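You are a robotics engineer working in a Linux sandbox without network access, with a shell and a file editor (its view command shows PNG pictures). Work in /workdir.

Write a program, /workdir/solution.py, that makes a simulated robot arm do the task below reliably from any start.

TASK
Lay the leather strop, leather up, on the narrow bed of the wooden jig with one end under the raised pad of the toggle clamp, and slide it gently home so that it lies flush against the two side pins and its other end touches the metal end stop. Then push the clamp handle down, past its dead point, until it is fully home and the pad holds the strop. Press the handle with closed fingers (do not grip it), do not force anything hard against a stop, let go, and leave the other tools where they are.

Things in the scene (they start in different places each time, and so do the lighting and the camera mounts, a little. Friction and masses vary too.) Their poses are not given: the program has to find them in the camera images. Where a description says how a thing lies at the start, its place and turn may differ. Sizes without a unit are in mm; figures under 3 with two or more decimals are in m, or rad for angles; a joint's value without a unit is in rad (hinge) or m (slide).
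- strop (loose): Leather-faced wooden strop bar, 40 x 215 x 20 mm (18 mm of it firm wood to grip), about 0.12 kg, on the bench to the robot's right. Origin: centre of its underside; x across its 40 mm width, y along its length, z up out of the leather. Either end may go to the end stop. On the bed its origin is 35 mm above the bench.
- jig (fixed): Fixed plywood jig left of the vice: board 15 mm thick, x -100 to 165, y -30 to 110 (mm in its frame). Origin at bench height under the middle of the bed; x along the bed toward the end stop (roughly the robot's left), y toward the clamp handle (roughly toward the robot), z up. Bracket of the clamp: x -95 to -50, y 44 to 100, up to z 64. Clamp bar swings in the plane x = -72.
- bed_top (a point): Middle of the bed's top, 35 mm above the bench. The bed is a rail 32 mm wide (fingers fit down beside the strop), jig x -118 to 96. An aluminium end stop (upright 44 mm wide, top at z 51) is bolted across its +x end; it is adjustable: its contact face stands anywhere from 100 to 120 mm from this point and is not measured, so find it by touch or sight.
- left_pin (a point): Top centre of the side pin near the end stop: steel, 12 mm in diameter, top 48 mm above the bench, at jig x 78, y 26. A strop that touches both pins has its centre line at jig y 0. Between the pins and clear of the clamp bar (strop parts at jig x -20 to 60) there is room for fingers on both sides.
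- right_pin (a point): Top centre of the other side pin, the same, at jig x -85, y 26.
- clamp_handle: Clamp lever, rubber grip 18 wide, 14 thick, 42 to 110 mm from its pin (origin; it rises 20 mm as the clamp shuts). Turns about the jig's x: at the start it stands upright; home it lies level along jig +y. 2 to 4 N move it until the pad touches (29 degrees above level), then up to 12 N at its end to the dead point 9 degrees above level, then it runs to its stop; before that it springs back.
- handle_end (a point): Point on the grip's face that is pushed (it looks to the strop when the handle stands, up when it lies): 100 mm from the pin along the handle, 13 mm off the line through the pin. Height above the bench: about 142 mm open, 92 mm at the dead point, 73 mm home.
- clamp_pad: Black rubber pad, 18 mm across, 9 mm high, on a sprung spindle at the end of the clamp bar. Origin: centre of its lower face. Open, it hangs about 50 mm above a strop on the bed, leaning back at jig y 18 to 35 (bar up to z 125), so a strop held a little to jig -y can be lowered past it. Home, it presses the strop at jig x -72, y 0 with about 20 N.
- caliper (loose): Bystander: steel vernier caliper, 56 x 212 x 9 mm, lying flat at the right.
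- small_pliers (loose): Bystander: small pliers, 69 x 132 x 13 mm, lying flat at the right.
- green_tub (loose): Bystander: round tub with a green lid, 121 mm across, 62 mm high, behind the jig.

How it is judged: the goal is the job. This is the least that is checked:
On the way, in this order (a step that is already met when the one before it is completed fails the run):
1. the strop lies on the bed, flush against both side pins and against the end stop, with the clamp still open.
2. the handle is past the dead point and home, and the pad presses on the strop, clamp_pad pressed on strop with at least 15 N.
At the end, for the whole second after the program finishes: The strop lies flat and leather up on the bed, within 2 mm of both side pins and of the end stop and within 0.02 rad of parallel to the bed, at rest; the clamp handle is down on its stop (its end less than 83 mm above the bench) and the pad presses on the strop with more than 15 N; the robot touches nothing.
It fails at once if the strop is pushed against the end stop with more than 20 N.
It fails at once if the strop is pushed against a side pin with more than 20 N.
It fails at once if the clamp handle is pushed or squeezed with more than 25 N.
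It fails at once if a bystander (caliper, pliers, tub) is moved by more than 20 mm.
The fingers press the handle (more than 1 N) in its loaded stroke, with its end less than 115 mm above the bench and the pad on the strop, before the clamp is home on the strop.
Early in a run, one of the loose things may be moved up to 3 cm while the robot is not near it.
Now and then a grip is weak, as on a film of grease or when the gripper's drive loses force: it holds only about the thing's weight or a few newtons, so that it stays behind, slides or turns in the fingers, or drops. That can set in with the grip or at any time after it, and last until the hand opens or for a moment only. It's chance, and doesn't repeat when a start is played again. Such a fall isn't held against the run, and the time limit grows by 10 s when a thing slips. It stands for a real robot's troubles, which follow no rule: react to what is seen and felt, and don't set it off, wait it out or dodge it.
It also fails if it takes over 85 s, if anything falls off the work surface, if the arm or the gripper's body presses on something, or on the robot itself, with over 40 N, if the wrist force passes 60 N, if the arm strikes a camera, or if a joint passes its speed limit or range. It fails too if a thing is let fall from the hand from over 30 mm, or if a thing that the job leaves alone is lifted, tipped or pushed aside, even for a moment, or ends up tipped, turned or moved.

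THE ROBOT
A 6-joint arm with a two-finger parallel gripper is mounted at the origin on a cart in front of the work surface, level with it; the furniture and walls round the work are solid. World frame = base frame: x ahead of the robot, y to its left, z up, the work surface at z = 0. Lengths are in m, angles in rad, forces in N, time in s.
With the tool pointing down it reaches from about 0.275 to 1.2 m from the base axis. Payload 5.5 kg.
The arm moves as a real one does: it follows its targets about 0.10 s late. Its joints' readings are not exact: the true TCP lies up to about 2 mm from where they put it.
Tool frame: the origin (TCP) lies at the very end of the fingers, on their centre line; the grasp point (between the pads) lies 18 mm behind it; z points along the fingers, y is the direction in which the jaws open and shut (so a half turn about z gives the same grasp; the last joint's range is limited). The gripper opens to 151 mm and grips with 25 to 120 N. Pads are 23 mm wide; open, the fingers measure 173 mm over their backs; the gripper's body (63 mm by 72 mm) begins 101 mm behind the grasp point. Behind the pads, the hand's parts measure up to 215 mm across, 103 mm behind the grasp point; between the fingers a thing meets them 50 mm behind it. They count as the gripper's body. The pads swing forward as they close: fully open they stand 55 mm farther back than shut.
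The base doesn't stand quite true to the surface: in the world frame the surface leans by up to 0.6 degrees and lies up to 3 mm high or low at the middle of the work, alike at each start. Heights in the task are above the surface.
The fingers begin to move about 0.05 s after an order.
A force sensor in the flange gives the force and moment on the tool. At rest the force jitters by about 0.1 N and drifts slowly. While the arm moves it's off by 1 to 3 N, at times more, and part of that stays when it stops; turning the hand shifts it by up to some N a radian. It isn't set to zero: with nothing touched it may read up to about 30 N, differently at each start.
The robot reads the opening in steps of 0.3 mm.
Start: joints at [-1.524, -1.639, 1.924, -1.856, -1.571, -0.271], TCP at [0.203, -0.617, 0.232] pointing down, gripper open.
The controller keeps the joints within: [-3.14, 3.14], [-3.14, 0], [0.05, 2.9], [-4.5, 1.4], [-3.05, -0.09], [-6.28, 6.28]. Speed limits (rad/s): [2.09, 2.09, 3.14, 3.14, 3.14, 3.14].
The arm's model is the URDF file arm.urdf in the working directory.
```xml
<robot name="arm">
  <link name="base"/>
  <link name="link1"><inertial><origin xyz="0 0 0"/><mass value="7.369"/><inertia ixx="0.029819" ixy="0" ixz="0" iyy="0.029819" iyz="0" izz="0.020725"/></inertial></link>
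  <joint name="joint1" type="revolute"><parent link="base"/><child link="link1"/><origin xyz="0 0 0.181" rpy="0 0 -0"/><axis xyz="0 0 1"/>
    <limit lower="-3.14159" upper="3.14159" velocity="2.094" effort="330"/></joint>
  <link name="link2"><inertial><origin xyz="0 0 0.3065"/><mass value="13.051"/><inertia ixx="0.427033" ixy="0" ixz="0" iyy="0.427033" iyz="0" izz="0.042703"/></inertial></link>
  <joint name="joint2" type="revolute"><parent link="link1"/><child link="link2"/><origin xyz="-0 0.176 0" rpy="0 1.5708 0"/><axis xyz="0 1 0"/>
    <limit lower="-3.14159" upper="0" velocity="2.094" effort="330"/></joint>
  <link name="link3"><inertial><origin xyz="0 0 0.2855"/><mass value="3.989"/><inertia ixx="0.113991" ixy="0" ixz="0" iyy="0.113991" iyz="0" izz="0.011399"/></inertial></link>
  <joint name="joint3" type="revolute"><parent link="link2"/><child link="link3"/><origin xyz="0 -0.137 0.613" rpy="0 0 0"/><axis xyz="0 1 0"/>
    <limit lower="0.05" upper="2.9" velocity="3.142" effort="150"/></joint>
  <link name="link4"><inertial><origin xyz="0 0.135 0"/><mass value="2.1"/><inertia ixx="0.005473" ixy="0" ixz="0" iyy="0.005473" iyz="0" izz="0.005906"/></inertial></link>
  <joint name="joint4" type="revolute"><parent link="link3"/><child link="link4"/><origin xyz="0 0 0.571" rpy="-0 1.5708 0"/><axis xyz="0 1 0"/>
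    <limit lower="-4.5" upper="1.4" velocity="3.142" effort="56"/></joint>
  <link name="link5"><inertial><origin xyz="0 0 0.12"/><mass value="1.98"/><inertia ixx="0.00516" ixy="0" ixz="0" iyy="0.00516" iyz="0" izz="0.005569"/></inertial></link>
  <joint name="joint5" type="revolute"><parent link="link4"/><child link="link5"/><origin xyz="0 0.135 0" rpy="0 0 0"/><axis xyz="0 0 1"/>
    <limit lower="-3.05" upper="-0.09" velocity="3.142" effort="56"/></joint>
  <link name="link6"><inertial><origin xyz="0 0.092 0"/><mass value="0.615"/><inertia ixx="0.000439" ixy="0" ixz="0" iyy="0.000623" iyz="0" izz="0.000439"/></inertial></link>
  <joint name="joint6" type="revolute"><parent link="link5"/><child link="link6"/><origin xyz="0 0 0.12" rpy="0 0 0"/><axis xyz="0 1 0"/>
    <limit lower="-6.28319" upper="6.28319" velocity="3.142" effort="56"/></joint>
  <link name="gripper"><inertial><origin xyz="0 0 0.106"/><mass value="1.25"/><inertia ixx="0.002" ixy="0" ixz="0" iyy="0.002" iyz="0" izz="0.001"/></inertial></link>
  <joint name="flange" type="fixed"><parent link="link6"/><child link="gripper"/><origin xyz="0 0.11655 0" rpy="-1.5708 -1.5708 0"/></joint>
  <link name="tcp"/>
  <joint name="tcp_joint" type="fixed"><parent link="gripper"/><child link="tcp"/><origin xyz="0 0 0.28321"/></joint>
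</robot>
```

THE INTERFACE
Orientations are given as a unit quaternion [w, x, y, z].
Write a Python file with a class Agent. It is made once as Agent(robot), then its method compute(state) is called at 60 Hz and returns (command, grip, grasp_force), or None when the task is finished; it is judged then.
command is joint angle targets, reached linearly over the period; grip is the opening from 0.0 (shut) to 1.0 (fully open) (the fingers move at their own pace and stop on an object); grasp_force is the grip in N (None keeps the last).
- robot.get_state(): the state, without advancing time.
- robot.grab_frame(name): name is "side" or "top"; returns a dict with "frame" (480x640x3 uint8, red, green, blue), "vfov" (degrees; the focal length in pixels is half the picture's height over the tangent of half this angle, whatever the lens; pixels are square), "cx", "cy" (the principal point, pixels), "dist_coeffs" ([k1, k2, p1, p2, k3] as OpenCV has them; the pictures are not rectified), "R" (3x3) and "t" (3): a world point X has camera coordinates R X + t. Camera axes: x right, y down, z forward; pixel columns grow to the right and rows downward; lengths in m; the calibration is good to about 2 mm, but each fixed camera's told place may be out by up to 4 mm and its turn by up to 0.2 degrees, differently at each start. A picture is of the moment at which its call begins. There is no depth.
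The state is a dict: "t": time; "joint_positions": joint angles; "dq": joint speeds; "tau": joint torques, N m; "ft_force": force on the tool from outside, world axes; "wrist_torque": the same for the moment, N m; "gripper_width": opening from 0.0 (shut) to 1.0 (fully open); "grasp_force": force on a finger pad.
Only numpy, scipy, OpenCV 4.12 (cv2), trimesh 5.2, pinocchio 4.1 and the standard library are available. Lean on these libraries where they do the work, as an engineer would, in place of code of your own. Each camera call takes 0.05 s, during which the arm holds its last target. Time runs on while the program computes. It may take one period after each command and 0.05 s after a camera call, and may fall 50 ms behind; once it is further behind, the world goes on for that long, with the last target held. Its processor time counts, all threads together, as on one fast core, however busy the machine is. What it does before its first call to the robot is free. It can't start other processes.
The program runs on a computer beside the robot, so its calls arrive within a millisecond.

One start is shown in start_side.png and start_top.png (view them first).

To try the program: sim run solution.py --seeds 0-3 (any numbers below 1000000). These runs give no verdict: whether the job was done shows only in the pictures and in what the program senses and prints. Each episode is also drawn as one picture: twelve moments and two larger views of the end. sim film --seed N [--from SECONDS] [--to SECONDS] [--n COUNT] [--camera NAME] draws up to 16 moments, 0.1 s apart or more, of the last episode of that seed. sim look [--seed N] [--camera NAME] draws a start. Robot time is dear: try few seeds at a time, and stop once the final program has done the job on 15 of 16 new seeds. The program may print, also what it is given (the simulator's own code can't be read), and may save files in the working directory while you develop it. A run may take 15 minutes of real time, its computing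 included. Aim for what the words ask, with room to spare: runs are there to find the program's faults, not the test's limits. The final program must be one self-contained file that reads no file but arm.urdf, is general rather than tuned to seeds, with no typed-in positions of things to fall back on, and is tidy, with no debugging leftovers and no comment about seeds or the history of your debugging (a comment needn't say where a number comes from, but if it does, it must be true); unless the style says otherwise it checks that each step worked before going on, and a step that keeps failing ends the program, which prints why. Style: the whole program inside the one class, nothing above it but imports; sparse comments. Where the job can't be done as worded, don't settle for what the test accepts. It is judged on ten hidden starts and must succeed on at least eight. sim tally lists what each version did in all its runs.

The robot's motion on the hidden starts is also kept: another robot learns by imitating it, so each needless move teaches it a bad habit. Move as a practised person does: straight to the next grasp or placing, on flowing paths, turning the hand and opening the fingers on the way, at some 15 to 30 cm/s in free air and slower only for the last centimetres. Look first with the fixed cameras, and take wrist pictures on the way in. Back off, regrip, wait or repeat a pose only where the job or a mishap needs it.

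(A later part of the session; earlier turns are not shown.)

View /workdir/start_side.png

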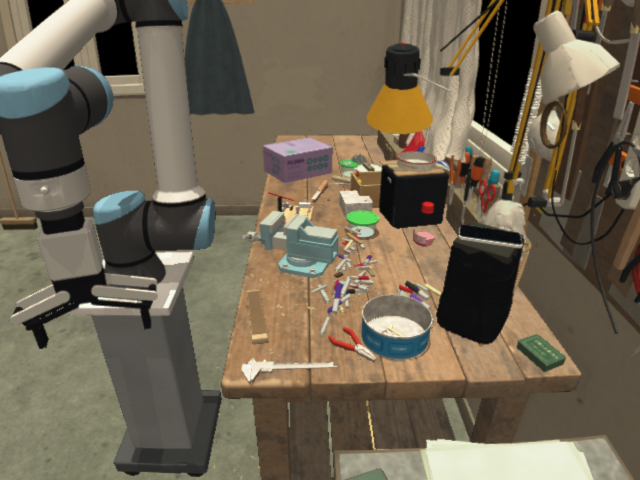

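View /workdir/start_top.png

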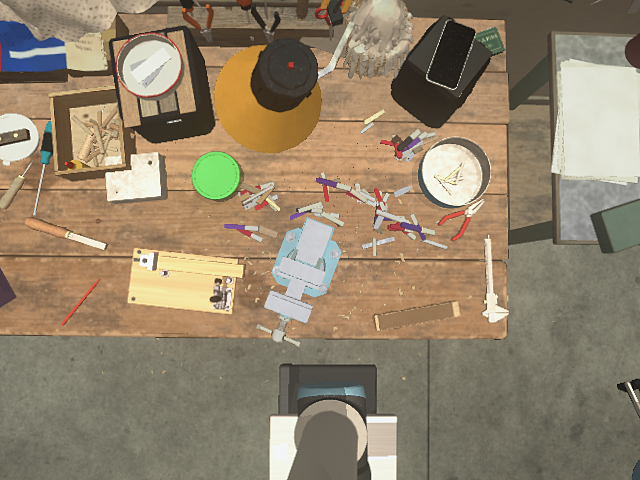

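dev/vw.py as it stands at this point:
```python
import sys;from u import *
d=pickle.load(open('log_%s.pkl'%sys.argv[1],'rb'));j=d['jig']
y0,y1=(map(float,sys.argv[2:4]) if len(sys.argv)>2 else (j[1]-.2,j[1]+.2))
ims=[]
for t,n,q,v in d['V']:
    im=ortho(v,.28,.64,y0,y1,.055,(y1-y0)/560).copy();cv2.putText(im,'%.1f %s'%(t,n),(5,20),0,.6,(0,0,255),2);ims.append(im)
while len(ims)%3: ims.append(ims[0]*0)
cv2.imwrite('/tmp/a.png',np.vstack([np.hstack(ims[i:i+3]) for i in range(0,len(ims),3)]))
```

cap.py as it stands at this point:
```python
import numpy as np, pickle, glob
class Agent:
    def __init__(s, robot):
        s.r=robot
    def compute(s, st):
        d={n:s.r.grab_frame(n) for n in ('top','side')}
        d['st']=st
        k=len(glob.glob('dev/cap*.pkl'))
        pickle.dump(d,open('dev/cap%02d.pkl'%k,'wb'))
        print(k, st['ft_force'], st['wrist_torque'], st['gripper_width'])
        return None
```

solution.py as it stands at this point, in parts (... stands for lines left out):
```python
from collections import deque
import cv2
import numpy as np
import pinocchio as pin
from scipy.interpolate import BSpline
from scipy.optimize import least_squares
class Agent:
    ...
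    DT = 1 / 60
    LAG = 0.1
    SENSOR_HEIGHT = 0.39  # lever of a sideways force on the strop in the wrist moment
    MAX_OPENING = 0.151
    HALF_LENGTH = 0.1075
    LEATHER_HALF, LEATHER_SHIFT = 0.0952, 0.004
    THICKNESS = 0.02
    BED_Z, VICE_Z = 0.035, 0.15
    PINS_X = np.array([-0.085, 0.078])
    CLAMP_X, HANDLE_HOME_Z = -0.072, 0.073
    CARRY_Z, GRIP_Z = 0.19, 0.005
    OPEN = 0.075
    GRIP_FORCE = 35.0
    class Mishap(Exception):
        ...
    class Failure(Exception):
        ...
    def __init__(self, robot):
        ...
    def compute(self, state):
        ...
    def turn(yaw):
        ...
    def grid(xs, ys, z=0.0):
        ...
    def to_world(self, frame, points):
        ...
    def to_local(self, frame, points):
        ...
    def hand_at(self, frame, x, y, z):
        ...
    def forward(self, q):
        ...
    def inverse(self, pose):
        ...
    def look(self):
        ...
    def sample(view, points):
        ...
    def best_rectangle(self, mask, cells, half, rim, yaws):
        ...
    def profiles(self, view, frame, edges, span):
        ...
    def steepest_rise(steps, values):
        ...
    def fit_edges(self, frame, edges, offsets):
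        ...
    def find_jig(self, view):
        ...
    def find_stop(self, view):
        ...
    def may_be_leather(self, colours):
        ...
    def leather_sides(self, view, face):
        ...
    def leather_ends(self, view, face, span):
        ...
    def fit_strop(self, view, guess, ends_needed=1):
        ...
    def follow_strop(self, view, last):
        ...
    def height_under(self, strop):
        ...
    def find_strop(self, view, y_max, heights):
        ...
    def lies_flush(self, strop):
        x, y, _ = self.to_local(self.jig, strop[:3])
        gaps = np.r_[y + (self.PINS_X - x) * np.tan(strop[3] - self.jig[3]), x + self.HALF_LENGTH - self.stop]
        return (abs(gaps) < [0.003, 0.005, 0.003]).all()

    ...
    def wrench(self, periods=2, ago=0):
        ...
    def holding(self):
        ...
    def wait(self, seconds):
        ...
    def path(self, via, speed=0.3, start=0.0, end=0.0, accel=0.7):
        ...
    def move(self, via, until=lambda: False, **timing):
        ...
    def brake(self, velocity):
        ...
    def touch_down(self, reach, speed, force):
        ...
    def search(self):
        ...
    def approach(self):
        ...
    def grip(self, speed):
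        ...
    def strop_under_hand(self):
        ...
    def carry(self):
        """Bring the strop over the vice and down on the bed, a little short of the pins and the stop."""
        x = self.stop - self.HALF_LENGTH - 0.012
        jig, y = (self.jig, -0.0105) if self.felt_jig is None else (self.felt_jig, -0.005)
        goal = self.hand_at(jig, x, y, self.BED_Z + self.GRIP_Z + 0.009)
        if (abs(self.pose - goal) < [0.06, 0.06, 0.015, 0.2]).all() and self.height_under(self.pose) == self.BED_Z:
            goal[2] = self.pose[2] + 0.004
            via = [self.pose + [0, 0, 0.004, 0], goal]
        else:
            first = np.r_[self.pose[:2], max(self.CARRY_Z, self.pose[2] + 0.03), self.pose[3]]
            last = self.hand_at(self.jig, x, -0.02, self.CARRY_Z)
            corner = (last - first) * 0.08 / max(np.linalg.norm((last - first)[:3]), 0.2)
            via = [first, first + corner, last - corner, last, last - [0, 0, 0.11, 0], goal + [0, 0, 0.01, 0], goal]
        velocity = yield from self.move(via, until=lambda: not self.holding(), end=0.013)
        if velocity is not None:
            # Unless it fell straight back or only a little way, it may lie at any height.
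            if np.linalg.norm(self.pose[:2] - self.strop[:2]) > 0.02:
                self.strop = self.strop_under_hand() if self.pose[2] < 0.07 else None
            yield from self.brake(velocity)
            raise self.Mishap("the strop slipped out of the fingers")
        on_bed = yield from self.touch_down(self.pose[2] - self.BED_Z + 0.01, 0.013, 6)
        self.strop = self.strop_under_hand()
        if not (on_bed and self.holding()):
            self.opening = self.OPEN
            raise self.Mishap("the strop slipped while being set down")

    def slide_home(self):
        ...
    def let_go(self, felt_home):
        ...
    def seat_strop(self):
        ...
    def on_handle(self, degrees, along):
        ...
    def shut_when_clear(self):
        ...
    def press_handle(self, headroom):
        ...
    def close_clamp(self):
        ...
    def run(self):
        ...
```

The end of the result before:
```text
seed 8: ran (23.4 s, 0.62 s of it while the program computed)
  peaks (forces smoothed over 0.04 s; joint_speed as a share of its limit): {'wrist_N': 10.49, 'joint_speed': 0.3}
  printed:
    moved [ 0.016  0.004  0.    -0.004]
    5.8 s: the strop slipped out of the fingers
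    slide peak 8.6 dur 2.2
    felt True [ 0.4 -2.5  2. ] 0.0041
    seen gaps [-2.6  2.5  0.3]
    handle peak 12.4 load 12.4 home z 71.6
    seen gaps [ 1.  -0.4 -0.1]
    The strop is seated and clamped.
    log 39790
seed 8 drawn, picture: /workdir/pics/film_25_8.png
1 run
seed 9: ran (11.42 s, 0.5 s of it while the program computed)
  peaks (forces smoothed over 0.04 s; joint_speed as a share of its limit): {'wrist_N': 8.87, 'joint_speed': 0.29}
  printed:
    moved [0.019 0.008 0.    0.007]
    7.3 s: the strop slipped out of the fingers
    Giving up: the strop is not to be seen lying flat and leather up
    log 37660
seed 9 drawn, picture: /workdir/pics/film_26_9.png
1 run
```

```bash
cd /workdir/dev; python3 vw.py 39790; cp /tmp/a.png /tmp/b.png;  python3 vw.py 37660
```

View /tmp/a.png

View /tmp/b.png

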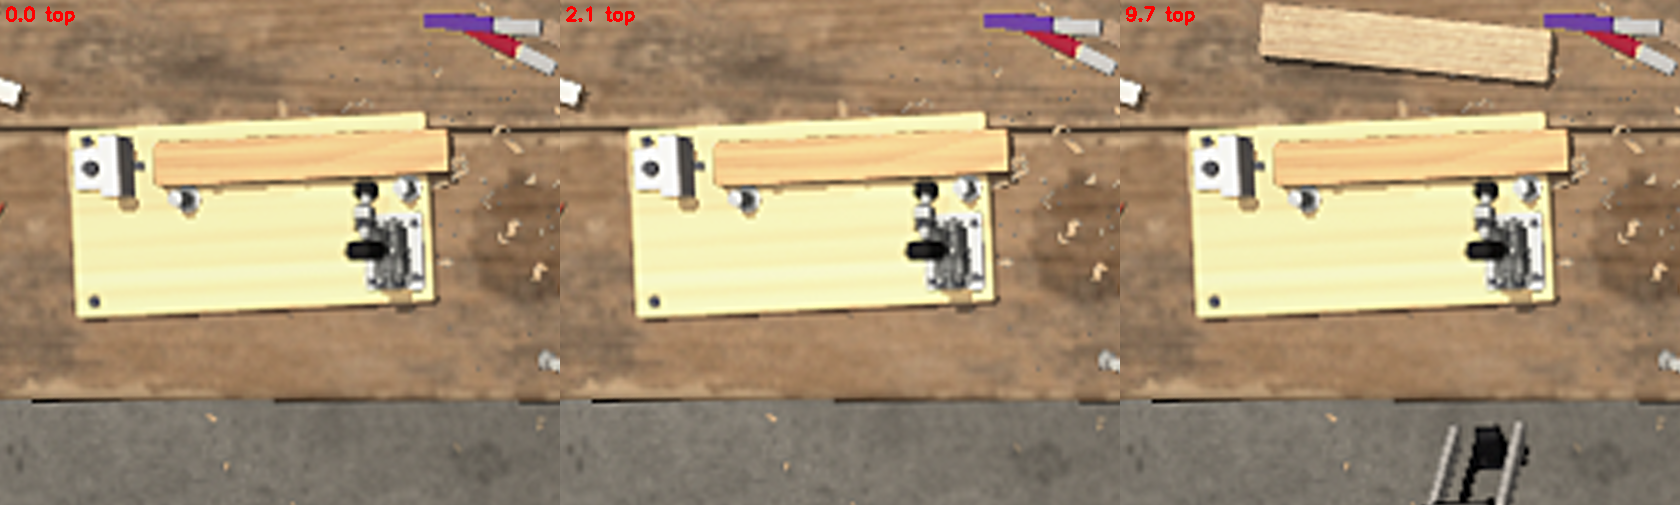

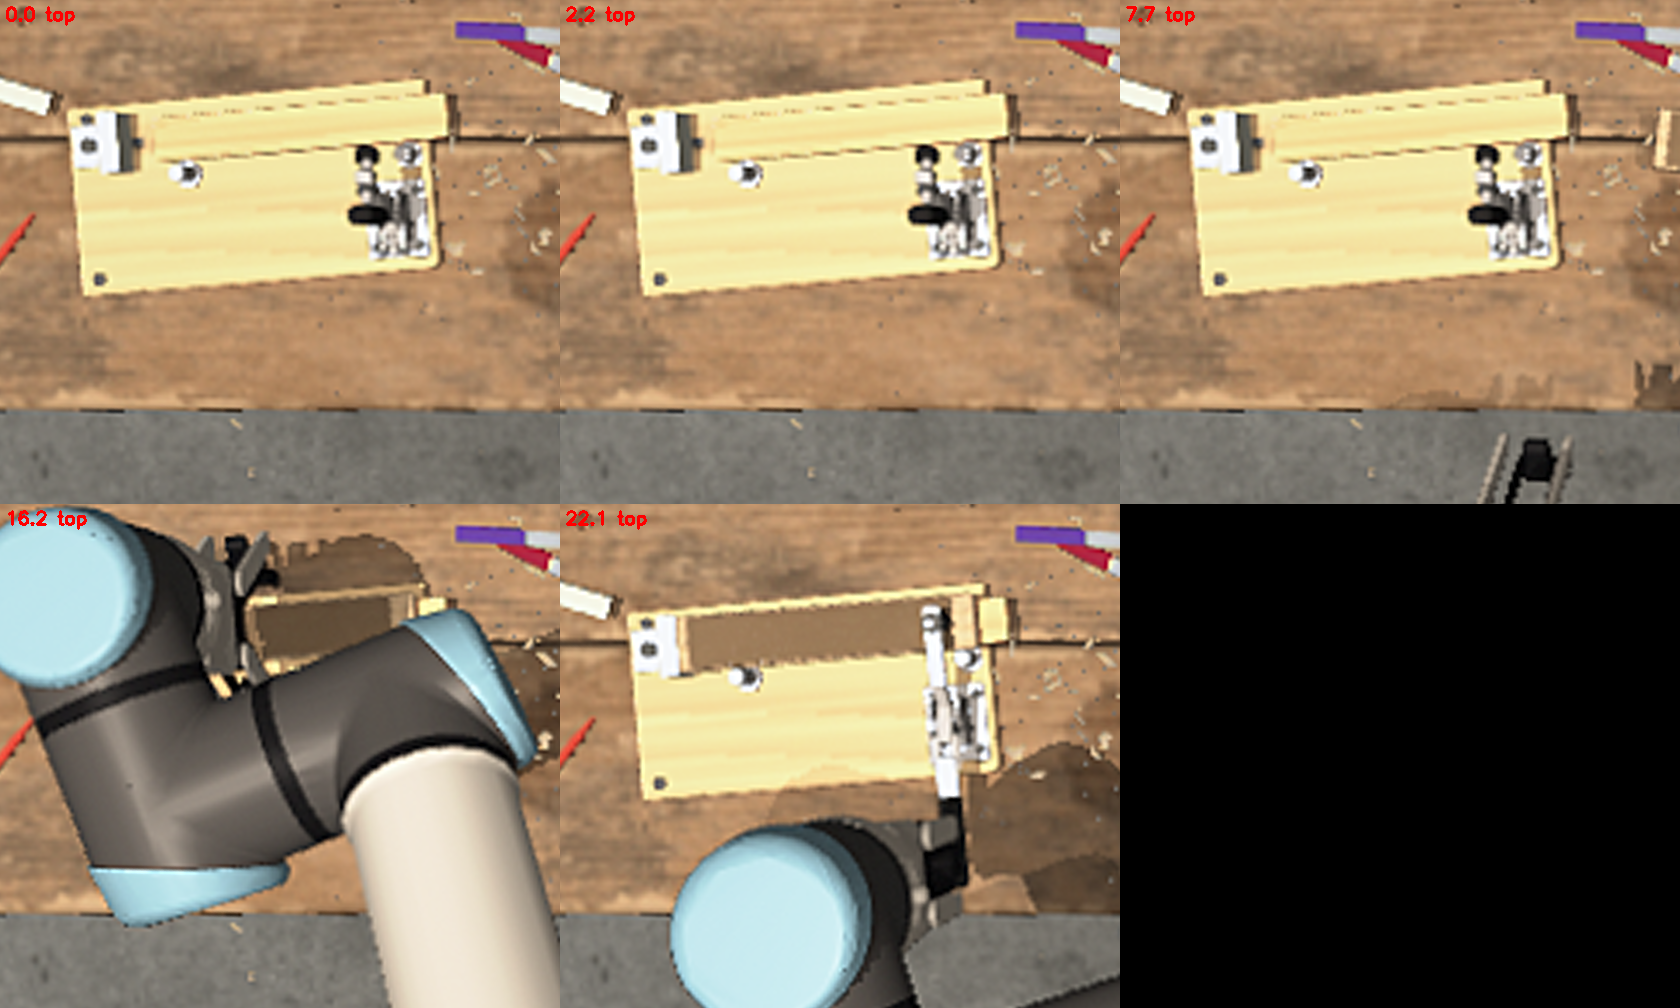

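```bash
cd /workdir; python3 - <<'E'
s=open('solution.py').read()
def rep(a,b):
    global s
    assert s.count(a)==1,a
    s=s.replace(a,b)
rep("(self.jig, -0.0105)","(self.jig, -0.01)")
rep("self.hand_at(self.jig, x, -0.02, self.CARRY_Z)","self.hand_at(jig, x, y - 0.003, self.CARRY_Z)")
rep("[0.003, 0.005, 0.003]","[0.0045, 0.007, 0.003]")
open('solution.py','w').write(s)
E
sed -i "s/k=len(glob.glob('dev\/cap\*.pkl'))/k=int(abs(st['ft_force'][0])*1e6)+100/; s/for n in ('top','side')/for n in ('top',)/" cap.py; sim run cap.py --seeds 100-123 | tail -1; cd dev; cat > off5.py <<'E'
exec(open('off.py').read().split('for k in')[0])
import glob;ims=[]
for fn in [f for f in sorted(glob.glob('dev/cap*.pkl')) if len(f)>14]:
    r=R();r.d=pickle.load(open(fn,'rb'));a=Agent(r);v=a.look();ag=[];fe=a.fit_edges
    def w(*x):
        o=fe(*x);ag.append(o[1]);return o
    a.fit_edges=w
    a.jig=a.find_jig(v);j=ag[-1];st=a.find_stop(v);f=a.find_strop(v,.05,(0,))
    print(a.jig,round(j,2),round(st,4),f,round(ag[-1],2))
    im=v['frame'][...,::-1].copy();im=cv2.resize(im,None,fx=1.5,fy=1.5)
    def poly(fr,P,c): cv2.polylines(im,[np.round((proj(v,a.to_world(fr,P))+.5)*1.5*16-8).astype('i4')],True,c,1,cv2.LINE_AA,4)
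    poly(a.jig,[(-.1,-.03,.015),(.165,-.03,.015),(.165,.11,.015),(-.1,.11,.015)],(255,0,0));poly(a.jig,[(st,-.03,.051),(st,.03,.051)],(0,0,255))
    if f is not None: poly(f,[(-.1075,-.02,.02),(.1075,-.02,.02),(.115,0,.02),(.1075,.02,.02),(-.1075,.02,.02)],(255,0,0))
    ims.append(im[330:520,150:770])
cv2.imwrite('/tmp/a.png',np.vstack([np.hstack(ims[i:i+3]) for i in range(0,24,3)]))
E
python3 off5.py
```

View /tmp/a.png

```bash
cd /workdir; cat solution.py; awk 'length>125' solution.py
```

```text
24 run
[0.49   0.2958 0.     1.506 ] 0.96 0.113 [ 0.471  -0.2144  0.      2.0502] 0.92
Traceback (most recent call last):
  File "/workdir/dev/off5.py", line 8, in <module>
    a.jig=a.find_jig(v);j=ag[-1];st=a.find_stop(v);f=a.find_strop(v,.05,(0,))
          ~~~~~~~~~~^^^
  File "/workdir/solution.py", line 175, in find_jig
    raise self.Failure("the jig is not to be seen")
solution.Agent.Failure: the jig is not to be seen
```

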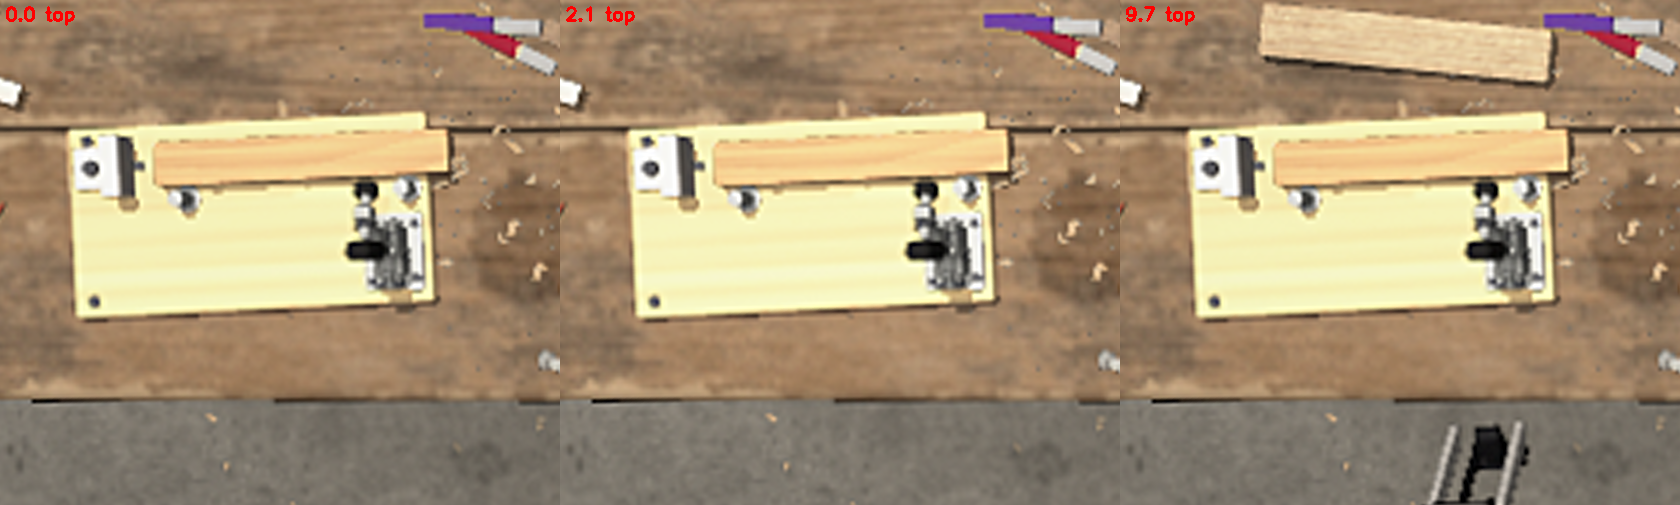

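```text
from collections import deque

import cv2
import numpy as np
import pinocchio as pin
from scipy.interpolate import BSpline
from scipy.optimize import least_squares


class Agent:
    """Seats the strop on the jig by touch and shuts the toggle clamp.

    Poses are arrays (x, y, z, yaw); the hand always points down. The strop's x runs along it, toward
    the end that the leather comes nearest. The job is a generator that yields once per period.
    """

    DT = 1 / 60
    LAG = 0.1
    SENSOR_HEIGHT = 0.39  # lever of a sideways force on the strop in the wrist moment
    MAX_OPENING = 0.151
    HALF_LENGTH = 0.1075
    LEATHER_HALF, LEATHER_SHIFT = 0.0952, 0.004
    THICKNESS = 0.02
    BED_Z, VICE_Z = 0.035, 0.15
    PINS_X = np.array([-0.085, 0.078])
    CLAMP_X, HANDLE_HOME_Z = -0.072, 0.073
    CARRY_Z, GRIP_Z = 0.19, 0.005
    OPEN = 0.075
    GRIP_FORCE = 35.0

    class Mishap(Exception):
        """A step went wrong and may be tried again."""

    class Failure(Exception):
        """The job cannot go on."""

    def __init__(self, robot):
        cv2.setNumThreads(1)
        self.robot = robot
        self.model = pin.buildModelFromUrdf("arm.urdf")
        self.data = self.model.createData()
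        self.tcp = self.model.getFrameId("tcp")
        self.opening = self.MAX_OPENING
        self.wrenches = deque(maxlen=30)
        self.state = self.q = self.pose = None
        self.bench = self.leather = None  # log colours
        self.jig = self.felt_jig = self.stop = self.strop = None
        self.yaw_in_hand = 0.0
        self.job = self.run()

    def compute(self, state):
        self.state = state
        self.wrenches.append(np.r_[state["ft_force"], state["wrist_torque"]])
        if self.q is None:
            self.q = np.array(state["joint_positions"])
            self.pose = self.forward(self.q)
        try:
            next(self.job)
        except StopIteration:
            return None
        except (self.Failure, self.Mishap) as why:
            print("Giving up:", why)
            return None
        self.q = self.inverse(self.pose)
        return self.q, self.opening / self.MAX_OPENING, self.GRIP_FORCE

    # Geometry

    @staticmethod
    def turn(yaw):
        c, s = np.cos(yaw), np.sin(yaw)
        return np.array([[c, -s, 0], [s, c, 0], [0, 0, 1]])

    @staticmethod
    def grid(xs, ys, z=0.0):
        return np.stack(np.broadcast_arrays(xs[:, None], ys[None, :], z), -1)

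    def to_world(self, frame, points):
        return np.asarray(points) @ self.turn(frame[3]).T + frame[:3]

    def to_local(self, frame, points):
        return (np.asarray(points) - frame[:3]) @ self.turn(frame[3])

    def hand_at(self, frame, x, y, z):
        """Hand pose at a point of the frame, with the jaws across the frame's x."""
        yaw = frame[3] + np.pi * round((self.pose[3] - frame[3]) / np.pi)
        return np.r_[self.to_world(frame, (x, y, z)), yaw]

    def forward(self, q):
        pin.framesForwardKinematics(self.model, self.data, q)
        tcp = self.data.oMf[self.tcp]
        return np.r_[tcp.translation, np.arctan2(tcp.rotation[1, 0], tcp.rotation[0, 0])]

    def inverse(self, pose):
        goal = pin.SE3(self.turn(pose[3]) @ np.diag([1.0, -1.0, -1.0]), pose[:3])
        q = self.q
        for _ in range(3):
            pin.framesForwardKinematics(self.model, self.data, q)
            error = pin.log6(self.data.oMf[self.tcp].actInv(goal)).vector
            q = q + np.linalg.solve(pin.computeFrameJacobian(self.model, self.data, q, self.tcp), error)
        return q

    # Vision

    def look(self):
        view = dict(self.robot.grab_frame("top"))
        view["log"] = cv2.log(view["frame"].astype(np.float32) + 2)
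        return view

    @staticmethod
    def sample(view, points):
        """Log colour seen at a 2-D array of world points."""
        cam = points @ np.asarray(view["R"]).T + view["t"]
        xy = cam[..., :2] / cam[..., 2:]
        r2 = (xy**2).sum(-1, keepdims=True)
        k1, k2, p1, p2, k3 = view["dist_coeffs"]
        xy = xy * (1 + r2 * (k1 + r2 * (k2 + r2 * k3)) + 2 * (xy @ [p2, p1])[..., None]) + r2 * [p2, p1]
        focal = view["frame"].shape[0] / 2 / np.tan(np.radians(view["vfov"]) / 2)
        uv = (xy * focal + [view["cx"], view["cy"]]).astype(np.float32)
        return cv2.remap(view["log"], uv, None, cv2.INTER_LINEAR, borderMode=cv2.BORDER_REPLICATE)

    def best_rectangle(self, mask, cells, half, rim, yaws):
        """Score and pose of the rectangle that is most filled by the mask and least on its rim."""
        step = cells[1, 0, 0] - cells[0, 0, 0]
        n = int((np.hypot(*half) + rim[1]) / step)
        patch = self.grid(np.arange(-n, n + 1) * step, np.arange(-n, n + 1) * step)
        best = -np.inf, None
        for yaw in yaws:
            out = (abs(patch @ self.turn(yaw))[..., :2] - half).max(-1)
            inner, outer = out < 0, (out > rim[0]) & (out < rim[1])
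            kernel = (inner / inner.sum() - outer / outer.sum()).astype(np.float32)
            score = cv2.filter2D(mask.astype(np.float32), -1, kernel, borderType=cv2.BORDER_CONSTANT)
            at = np.unravel_index(score.argmax(), score.shape)
            if score[at] > best[0]:
                best = score[at], np.r_[cells[at], yaw]
        return best

    def profiles(self, view, frame, edges, span):
        """Colours across edges given as rows (x, y, z, normal x, normal y)."""
        steps = np.arange(-span, span + 1e-6, 0.0005)
        normals = np.c_[edges[:, 3:], np.zeros(len(edges))]
        return steps, self.sample(view, self.to_world(frame, edges[:, None, :3] + normals[:, None] * steps[:, None]))

    @staticmethod
    def steepest_rise(steps, values):
        slope = cv2.GaussianBlur(np.gradient(values, axis=1), (9, 1), 2)
        return steps[slope.argmax(1)]

    def fit_edges(self, frame, edges, offsets):
        """Move the frame onto the edges found; the long sides may share a small bias."""
        x, y, _, nx, ny = edges.T
        a = np.r_[np.c_[nx, ny, x * ny - y * nx, abs(ny)], np.diag([0.01, 0, 0, 1])]
        offsets = np.r_[offsets, np.zeros(4)]
        fit = least_squares(lambda v: a @ v - offsets, np.linalg.lstsq(a, offsets, rcond=None)[0],
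                            jac=lambda v: a, loss="soft_l1", f_scale=0.0007, max_nfev=12)
        moved = np.r_[self.to_world(frame, (*fit.x[:2], 0)), frame[3] + fit.x[2]]
        return moved, np.mean(abs(fit.fun[:-4]) < 0.0025)

    def find_jig(self, view):
        cells = self.grid(np.arange(0.25, 0.85, 0.005), np.arange(-0.1, 0.8, 0.005), 0.015)
        colour = self.sample(view, cells)
        self.bench = np.median(colour.reshape(-1, 3), axis=0)
        rel = colour - self.bench
        pale_wood = (rel[..., 1] > 0.25) & (rel[..., 0] - rel[..., 2] > -0.2)
        _, board = self.best_rectangle(pale_wood, cells, (0.1325, 0.07), (0, 0.02), np.radians(np.arange(58, 123, 4)))
        jig = np.r_[self.to_world(board, (-0.0325, -0.04, -0.015)), board[3]]
        edges = np.array([(x, 0.11, 0.015, 0, 1) for x in np.arange(-0.09, 0.16, 0.003)]
                         + [(x, -0.03, 0.015, 0, -1) for x in np.arange(-0.09, 0.16, 0.003)]
                         + [(0.1645, y, 0.015, 1, 0) for y in np.arange(0.025, 0.105, 0.004)]
                         + [(-0.1165, y, 0.035, -1, 0) for y in np.arange(-0.012, 0.013, 0.002)])
        for span in (0.015, 0.006, 0.004):
            steps, colours = self.profiles(view, jig, edges, span)
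            jig, agreed = self.fit_edges(jig, edges, self.steepest_rise(steps, -np.exp(colours[..., 1])))
        if agreed < 0.6:
            raise self.Failure("the jig is not to be seen")
        return jig

    def find_stop(self, view):
        """Jig x of the stop's face: the edge between its dark face and its bright top."""
        edges = np.array([(0.11, y, 0.051, 1, 0) for y in np.arange(-0.016, 0.017, 0.002)])
        steps, colours = self.profiles(view, self.jig, edges, 0.014)
        return float(np.clip(0.11 + np.median(self.steepest_rise(steps, np.exp(colours[..., 2]))), 0.1, 0.12))

    def may_be_leather(self, colours):
        """True for the leather's hue, in light or shade."""
        d = colours - (self.bench - 0.12 if self.leather is None else self.leather)
        return (abs(d[..., 0] - d[..., 2]) < 0.22) & (d[..., 1] < 0.25) & (d[..., 1] > -1.3)

    def leather_sides(self, view, face):
        """Side edges seen and their offsets. The leather is of one even colour; a side is where that ends."""
        edges = np.array([(x, s * 0.0168, 0, 0, s) for x in np.arange(-0.09, 0.091, 0.003) for s in (1, -1)])
        steps, colours = self.profiles(view, face, edges, 0.016)
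        rgb = np.exp(colours)
        changed = np.linalg.norm(rgb - rgb[:, :4].mean(1, keepdims=True), axis=-1) > 8.5
        offsets = steps[changed.argmax(1)]
        width_fits = np.repeat(abs(offsets.reshape(-1, 2).sum(1)) < 0.0035, 2)
        seen = (width_fits | (abs(offsets) < 0.002)) & changed.any(1) & self.may_be_leather(colours[:, 0])
        return edges[seen], offsets[seen]

    def leather_ends(self, view, face, span):
        """End edges seen and their offsets. Bare wood is paler and, unlike a shadow's edge, less red."""
        found, offsets = [], []
        for s in (1, -1):
            edges = np.array([(s * self.LEATHER_HALF, y, 0, s, 0) for y in np.linspace(-0.012, 0.012, 13)])
            steps, colours = self.profiles(view, face, edges, span + 0.003)
            colour = colours.mean(0)
            inner, outer = colour[:-12], colour[12:]
            step = outer - inner
            wood = (self.may_be_leather(inner) & (step[:, 1] > 0.3)
                    & (step[:, 0] - step[:, 2] < -0.035) & (step[:, 0] - step[:, 2] > -0.2))
            wood = np.convolve(wood, np.ones(5), "valid") == 5
            if wood.any():
                near = slice(wood.argmax(), wood.argmax() + 18)
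                found.append((s * self.LEATHER_HALF, 0, 0, s, 0))
                offsets.append(self.steepest_rise(steps[near], np.exp(colour[None, near, 1]))[0])
        keep = np.argsort(np.abs(offsets))[:2 if abs(sum(offsets)) < 0.008 else 1]
        return np.reshape(found, (-1, 5))[keep], np.array(offsets)[keep]

    def fit_strop(self, view, guess, ends_needed=1):
        """Refine the pose of a strop that may be partly hidden or shaded. None if it isn't there."""
        face = np.r_[self.to_world(guess, (self.LEATHER_SHIFT, 0, self.THICKNESS)), guess[3]]
        for span in (0.036, 0.036, 0.036, 0.005):
            sides, side_at = self.leather_sides(view, face)
            ends, end_at = self.leather_ends(view, face, span)
            if len(sides) < 16:
                return None
            face, agreed = self.fit_edges(face, np.r_[sides, ends], np.r_[side_at, end_at])
        if agreed < 0.8 or len(sides) < 28 or len(ends) < ends_needed:
            return None
        return np.r_[self.to_world(face, (-self.LEATHER_SHIFT, 0, -self.THICKNESS)), face[3]]

    def follow_strop(self, view, last):
        for sideways in (0, 0.015, -0.015, 0.03, -0.03):
            strop = self.fit_strop(view, np.r_[self.to_world(last, (0, sideways, 0)), last[3]])
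            if strop is not None:
                return strop
        return None

    def height_under(self, strop):
        x, y, _ = self.to_local(self.jig, strop[:3])
        if not (-0.12 < x < 0.165 and -0.03 < y < 0.11):
            return 0.0
        return self.BED_Z if abs(y) < 0.03 else 0.015

    def find_strop(self, view, y_max, heights):
        """Search for a strop in full view, leather up, at any of the heights."""
        for z in heights:
            cells = self.grid(np.arange(0.28, 0.72, 0.004), np.arange(-0.42, y_max, 0.004), z + self.THICKNESS)
            colour = self.sample(view, cells)
            mean = cv2.blur(colour, (3, 3))
            smooth = (cv2.blur(colour**2, (3, 3)) - mean**2).mean(-1) < 0.017**2
            _, guess = self.best_rectangle(smooth & self.may_be_leather(mean), cells, (0.09, 0.012), (0.004, 0.014),
                                           np.radians(np.arange(0, 180, 6)))
            strop = self.fit_strop(view, guess - [0, 0, self.THICKNESS, 0], ends_needed=2)
            if strop is not None and z == 0:
                strop = self.fit_strop(view, strop + [0, 0, self.height_under(strop), 0])
            if strop is None:
                continue
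            face = np.r_[self.to_world(strop, (self.LEATHER_SHIFT, 0, self.THICKNESS)), strop[3]]
            spots = self.grid(np.array([-0.107, -0.1, 0, 0.1, 0.107]), np.linspace(-0.012, 0.012, 9))
            rear_tip, rear, middle, front, front_tip = self.sample(view, self.to_world(face, spots)).mean(1)
            if np.linalg.norm(rear_tip - rear) > np.linalg.norm(front_tip - front):
                face[3] += np.pi
            if self.leather is None:
                self.leather = middle
            return np.r_[self.to_world(face, (-self.LEATHER_SHIFT, 0, -self.THICKNESS)), face[3]]
        return None

    def lies_flush(self, strop):
        x, y, _ = self.to_local(self.jig, strop[:3])
        gaps = np.r_[y + (self.PINS_X - x) * np.tan(strop[3] - self.jig[3]), x + self.HALF_LENGTH - self.stop]
        return (abs(gaps) < [0.0045, 0.007, 0.003]).all()

    # Motion and touch

    def wrench(self, periods=2, ago=0):
        recent = list(self.wrenches)
        return np.mean(recent[:len(recent) - ago][-periods:], axis=0)

    def holding(self):
        return self.opening == 0 and 0.034 < self.state["gripper_width"] * self.MAX_OPENING < 0.044

    def wait(self, seconds):
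        for _ in range(round(seconds / self.DT)):
            yield

    def path(self, via, speed=0.3, start=0.0, end=0.0, accel=0.7):
        """Poses, one per period, on a smooth curve from here, guided by `via`, to its last pose."""
        points = np.array([self.pose, *via])
        degree = min(2, len(points) - 1)
        knots = np.r_[np.zeros(degree), np.linspace(0, 1, len(points) - degree + 1), np.ones(degree)]
        curve = BSpline(knots, points, degree)(np.linspace(0, 1, 300))
        steps = np.diff(curve, axis=0) * [1, 1, 1, 0.2]
        ds = np.linalg.norm(steps, axis=1) + 1e-9
        s = np.r_[0, np.cumsum(ds)]
        bend = np.linalg.norm(np.diff(steps / ds[:, None], axis=0), axis=1) / ds[1:]
        v2 = np.r_[start**2, np.minimum(speed**2, 1.2 * accel / (bend + 1e-6)), end**2]
        v2 = np.minimum(v2, (max(end, 0.025) + 5 * (s[-1] - s))**2)
        room = 2 * accel * s
        v2 = np.minimum(np.minimum.accumulate(v2 - room) + room, np.minimum.accumulate((v2 + room)[::-1])[::-1] - room)
        v = np.sqrt(np.maximum(v2, 1e-8))
        times = np.r_[0, np.cumsum(2 * ds / (v[1:] + v[:-1]))]
        ticks = np.linspace(0, times[-1], max(1, round(times[-1] / self.DT)) + 1)[1:]
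        return np.stack([np.interp(ticks, times, c) for c in curve.T], 1)

    def move(self, via, until=lambda: False, **timing):
        """Follow a path, stopping at a bump. Returns the velocity if `until` cuts it short, else None."""
        rest = self.wrench(6)
        for pose in self.path(via, **timing):
            velocity, self.pose = (pose - self.pose) / self.DT, pose
            yield
            if np.linalg.norm((self.wrench() - rest)[:3]) > 18:
                self.pose[:3] = self.forward(self.state["joint_positions"])[:3] + [0, 0, 0.003]
                yield from self.wait(0.3)
                raise self.Mishap("the hand bumped into something")
            if until():
                return velocity
        return None

    def brake(self, velocity):
        for share in np.linspace(1, 0, 10):
            self.pose = self.pose + share * velocity * self.DT
            yield

    def touch_down(self, reach, speed, force):
        """Sink until something bears the hand, then unload it. True on contact."""
        rest = self.wrench(6)
        for _ in range(int(reach / speed / self.DT)):
            self.pose[2] -= speed * self.DT
            yield
            if (self.wrench(1) - rest)[2] > force:
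                self.pose[2] = self.forward(self.state["joint_positions"])[2] + 0.0005
                return True
        return False

    # The strop

    def search(self):
        """Find the strop after a mishap, clearing the camera's view only if need be."""
        self.opening = self.OPEN
        if self.strop is not None:
            yield from self.wait(0.5)
            self.strop = self.follow_strop(self.look(), self.strop)
        if self.strop is None:
            up = np.r_[self.pose[:2], max(self.pose[2], self.CARRY_Z + 0.05), self.pose[3]]
            clear = np.r_[0.29, np.copysign(0.26, up[1]), up[2:]]
            yield from self.move([up, up + 0.2 * (clear - up), clear])
            yield from self.wait(0.15)
            self.strop = self.find_strop(self.look(), 0.62, (0, self.VICE_Z))
        if self.strop is None:
            raise self.Failure("the strop is not to be seen lying flat and leather up")

    def approach(self):
        """Head for the strop and look again on the way in, in case it has moved. Returns the speed."""
        grasp = self.hand_at(self.strop, 0, 0, self.GRIP_Z)
        velocity = yield from self.move([grasp + [0, 0, 0.125, 0], grasp + [0, 0, 0.06, 0], grasp],
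                                        until=lambda: np.linalg.norm((self.pose - grasp)[:3]) < 0.1)
        self.strop = self.follow_strop(self.look(), self.strop)
        if self.strop is None:
            yield from self.brake(velocity)
            raise self.Mishap("the strop is no longer where it was seen")
        return np.linalg.norm(velocity[:3])

    def grip(self, speed):
        grasp = self.hand_at(self.strop, 0, 0, self.GRIP_Z)
        if self.strop[2] == self.BED_Z:
            # Close a little off centre, so that the fingers cannot squeeze the strop against the pins.
            jig, y_max = (self.jig, -0.008) if self.felt_jig is None else (self.felt_jig, -0.004)
            x, y, z = self.to_local(jig, grasp[:3])
            grasp[:3] = self.to_world(jig, (x, min(y, y_max), z - 0.002))
        rise = np.array([0, 0, max(self.pose[2] - grasp[2], 0), 0])
        yield from self.move([grasp + (0.7 if speed else 1) * rise, grasp + 0.5 * rise, grasp], start=speed)
        rest = self.wrench(4)
        while self.opening > 0.032:
            self.opening -= (0.16 if self.opening > 0.046 else 0.06) * self.DT
            # The pads swing forward as they close, so give way upward.
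            self.pose[2] += 0.001 * max((self.wrench() - rest)[2] - 4, 0) * self.DT
            yield
        self.opening = 0.0
        yield from self.wait(0.1)
        if not self.holding():
            raise self.Mishap("the fingers did not close on the strop")
        self.yaw_in_hand = self.strop[3] - self.pose[3]

    def strop_under_hand(self):
        return np.r_[self.pose[:2], self.height_under(self.pose), self.pose[3] + self.yaw_in_hand]

    def carry(self):
        """Bring the strop over the vice and down on the bed, a little short of the pins and the stop."""
        x = self.stop - self.HALF_LENGTH - 0.012
        jig, y = (self.jig, -0.01) if self.felt_jig is None else (self.felt_jig, -0.005)
        goal = self.hand_at(jig, x, y, self.BED_Z + self.GRIP_Z + 0.009)
        if (abs(self.pose - goal) < [0.06, 0.06, 0.015, 0.2]).all() and self.height_under(self.pose) == self.BED_Z:
            goal[2] = self.pose[2] + 0.004
            via = [self.pose + [0, 0, 0.004, 0], goal]
        else:
            first = np.r_[self.pose[:2], max(self.CARRY_Z, self.pose[2] + 0.03), self.pose[3]]
            last = self.hand_at(jig, x, y - 0.003, self.CARRY_Z)
            corner = (last - first) * 0.08 / max(np.linalg.norm((last - first)[:3]), 0.2)
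            via = [first, first + corner, last - corner, last, last - [0, 0, 0.11, 0], goal + [0, 0, 0.01, 0], goal]
        velocity = yield from self.move(via, until=lambda: not self.holding(), end=0.013)
        if velocity is not None:
            # Unless it fell straight back or only a little way, it may lie at any height.
            if np.linalg.norm(self.pose[:2] - self.strop[:2]) > 0.02:
                self.strop = self.strop_under_hand() if self.pose[2] < 0.07 else None
            yield from self.brake(velocity)
            raise self.Mishap("the strop slipped out of the fingers")
        on_bed = yield from self.touch_down(self.pose[2] - self.BED_Z + 0.01, 0.013, 6)
        self.strop = self.strop_under_hand()
        if not (on_bed and self.holding()):
            self.opening = self.OPEN
            raise self.Mishap("the strop slipped while being set down")

    def slide_home(self):
        """Slide against both pins, then along them to the stop. True once all three bear lightly."""
        axes = self.turn(self.jig[3])
        rest = self.wrench(8, ago=5)
        yield from self.wait(0.15)
        creep, wanted = np.array([0.013, 0.013, 0.011]), np.array([1.0, 1.0, 2.5])
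        touched, travel, settled = np.zeros(3, bool), np.zeros(3), 0
        for _ in range(round(6 / self.DT)):
            # The loads are taken from the moments, which are far less noisy than the forces.
            force, moment = (self.wrench(1) - rest).reshape(2, 3) @ axes
            pins = np.array([[1, 1], self.PINS_X - self.to_local(self.jig, self.pose[:3])[0]])
            loads = np.r_[np.linalg.solve(pins, [-moment[0] / self.SENSOR_HEIGHT, -moment[2]]),
                          moment[1] / self.SENSOR_HEIGHT]
            active = np.array([True, True, touched[:2].all()])
            new = active & ~touched & (loads > [1.5, 1.5, 2.5])
            touched |= new
            step = active * np.where(touched, 0.0005 * (wanted - loads), creep) * self.DT - new * creep * self.LAG
            travel += step
            sideways, twist = np.linalg.solve(pins.T, step[:2])
            lift = 0.0005 * max(force[2] - 2, 0) * self.DT
            self.pose = self.pose + np.r_[axes @ [step[2], sideways, lift], twist]
            if active[2]:
                y = self.to_local(self.jig, self.pose[:3])[1]
                self.felt_jig = np.r_[self.to_world(self.jig, (0, y, 0)), self.jig[3] + np.tan(self.pose[3] - self.jig[3])]
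            yield
            settled = settled + 1 if touched.all() and (abs(loads - wanted) < 0.7 * wanted).all() else 0
            if settled >= 8:
                return True
            if travel.max() > 0.028 or abs(travel[0] - travel[1]) > 0.008 or loads.max() > 16:
                break
        return False

    def let_go(self, felt_home):
        """Open the hand and check by sight that the strop lies home."""
        x = self.to_local(self.jig, self.pose[:3])[0]
        self.opening = self.OPEN - 0.01
        yield from self.wait(0.25)
        self.strop = self.strop_under_hand()
        seen = self.follow_strop(self.look(), self.strop)
        if not felt_home:
            raise self.Mishap("the pins and the stop were not all felt")
        if seen is None and abs(x + self.HALF_LENGTH - self.stop) > 0.008:
            raise self.Mishap("the stop was felt in an unlikely place")
        if seen is not None and not self.lies_flush(seen):
            raise self.Mishap("the strop does not lie flush")

    def seat_strop(self):
        self.opening = self.OPEN
        for attempt in range(5):
            try:
                if attempt == 0 and self.strop is not None:
                    speed = yield from self.approach()
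                    yield from self.grip(speed)
                elif not self.holding():
                    yield from self.search()
                    yield from self.grip(0.0)
                yield from self.carry()
                felt_home = yield from self.slide_home()
                yield from self.let_go(felt_home)
                return
            except self.Mishap as what:
                print(f"{self.state['t']:.1f} s: {what}")
        raise self.Failure("the strop could not be seated")

    # The clamp

    def on_handle(self, degrees, along):
        """Pose of the shut hand with its fingertip's edge on the grip, `along` from the handle's pin."""
        angles = [9, 20, 29, 38, 50, 58, 70, 90]
        pin_y = np.interp(degrees, angles, [0.084, 0.0844, 0.0832, 0.0819, 0.0789, 0.0775, 0.0762, 0.075])
        pin_z = np.interp(degrees, angles, [0.0631, 0.0633, 0.0629, 0.0605, 0.0556, 0.0519, 0.0471, 0.042])
        c, s = np.cos(np.radians(degrees)), np.sin(np.radians(degrees))
        half_tip, face = 0.011, 0.013
        return self.hand_at(self.felt_jig, self.CLAMP_X, pin_y + along * c - face * s - half_tip, pin_z + along * s + face * c)

    def shut_when_clear(self):
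        if self.pose[2] > self.BED_Z + 0.05:
            self.opening = 0.0

    def press_handle(self, headroom):
        """Push the handle over and down onto its stop. Returns the peak force of the loaded stroke."""
        degrees, along = 90.0, 0.093
        axes = self.turn(self.felt_jig[3])
        start, ahead = self.on_handle(degrees, along), np.r_[axes[:, 1], 0]
        up = np.r_[self.pose[:2], start[2] + headroom, self.pose[3]]
        yield from self.move([up, start - 0.05 * ahead + [0, 0, headroom, 0], start - 0.025 * ahead, start],
                             until=self.shut_when_clear, speed=0.25, end=0.05)
        rest, peak = self.wrench(8), 0.0
        while degrees > 4:
            degrees -= np.interp(degrees, [4, 10, 28, 42, 80, 90], [10, 22, 22, 42, 42, 30]) * self.DT
            force = (self.wrench() - rest)[:3] @ axes
            # Give way along the handle: dragging the grip toward its pin would wedge the clamp.
            drag = force[1] * np.cos(np.radians(degrees)) + force[2] * np.sin(np.radians(degrees))
            along = np.clip(along + 0.001 * (drag + 1.2) * self.DT, 0.088, 0.101)
            self.pose = self.on_handle(degrees, along)
            yield
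            if degrees < 26:
                peak = max(peak, force[2])
            if np.linalg.norm(force) > 20:
                raise self.Mishap("the handle resists too much")
        on_stop = yield from self.touch_down(self.pose[2] - self.HANDLE_HOME_Z + 0.012, 0.016, 3.5)
        if not on_stop or self.pose[2] > self.HANDLE_HOME_Z + 0.008:
            raise self.Mishap("the handle was not felt on its stop")
        return peak

    def close_clamp(self):
        for headroom in (0.015, 0.06, 0.06):
            try:
                peak = yield from self.press_handle(headroom)
                break
            except self.Mishap as what:
                print(f"{self.state['t']:.1f} s: {what}")
        else:
            peak = None
        yield from self.move([self.pose + [0, 0, 0.05, 0]])
        if peak is None:
            raise self.Failure("the clamp could not be shut")
        if peak < 3.5:
            raise self.Failure("the clamp shut without loading the strop")

    def run(self):
        view = self.look()
        self.jig = self.find_jig(view)
        self.stop = self.find_stop(view)
        self.strop = self.find_strop(view, 0.05, (0,))
        yield from self.seat_strop()
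        yield from self.close_clamp()
        seen = self.follow_strop(self.look(), self.strop)
        if seen is None or not self.lies_flush(seen):
            raise self.Failure("the clamped strop is not seen lying flush")
        print("The strop is seated and clamped.")
        return self.hand_at(self.felt_jig, self.CLAMP_X, pin_y + along * c - face * s - half_tip, pin_z + along * s + face * c)
```

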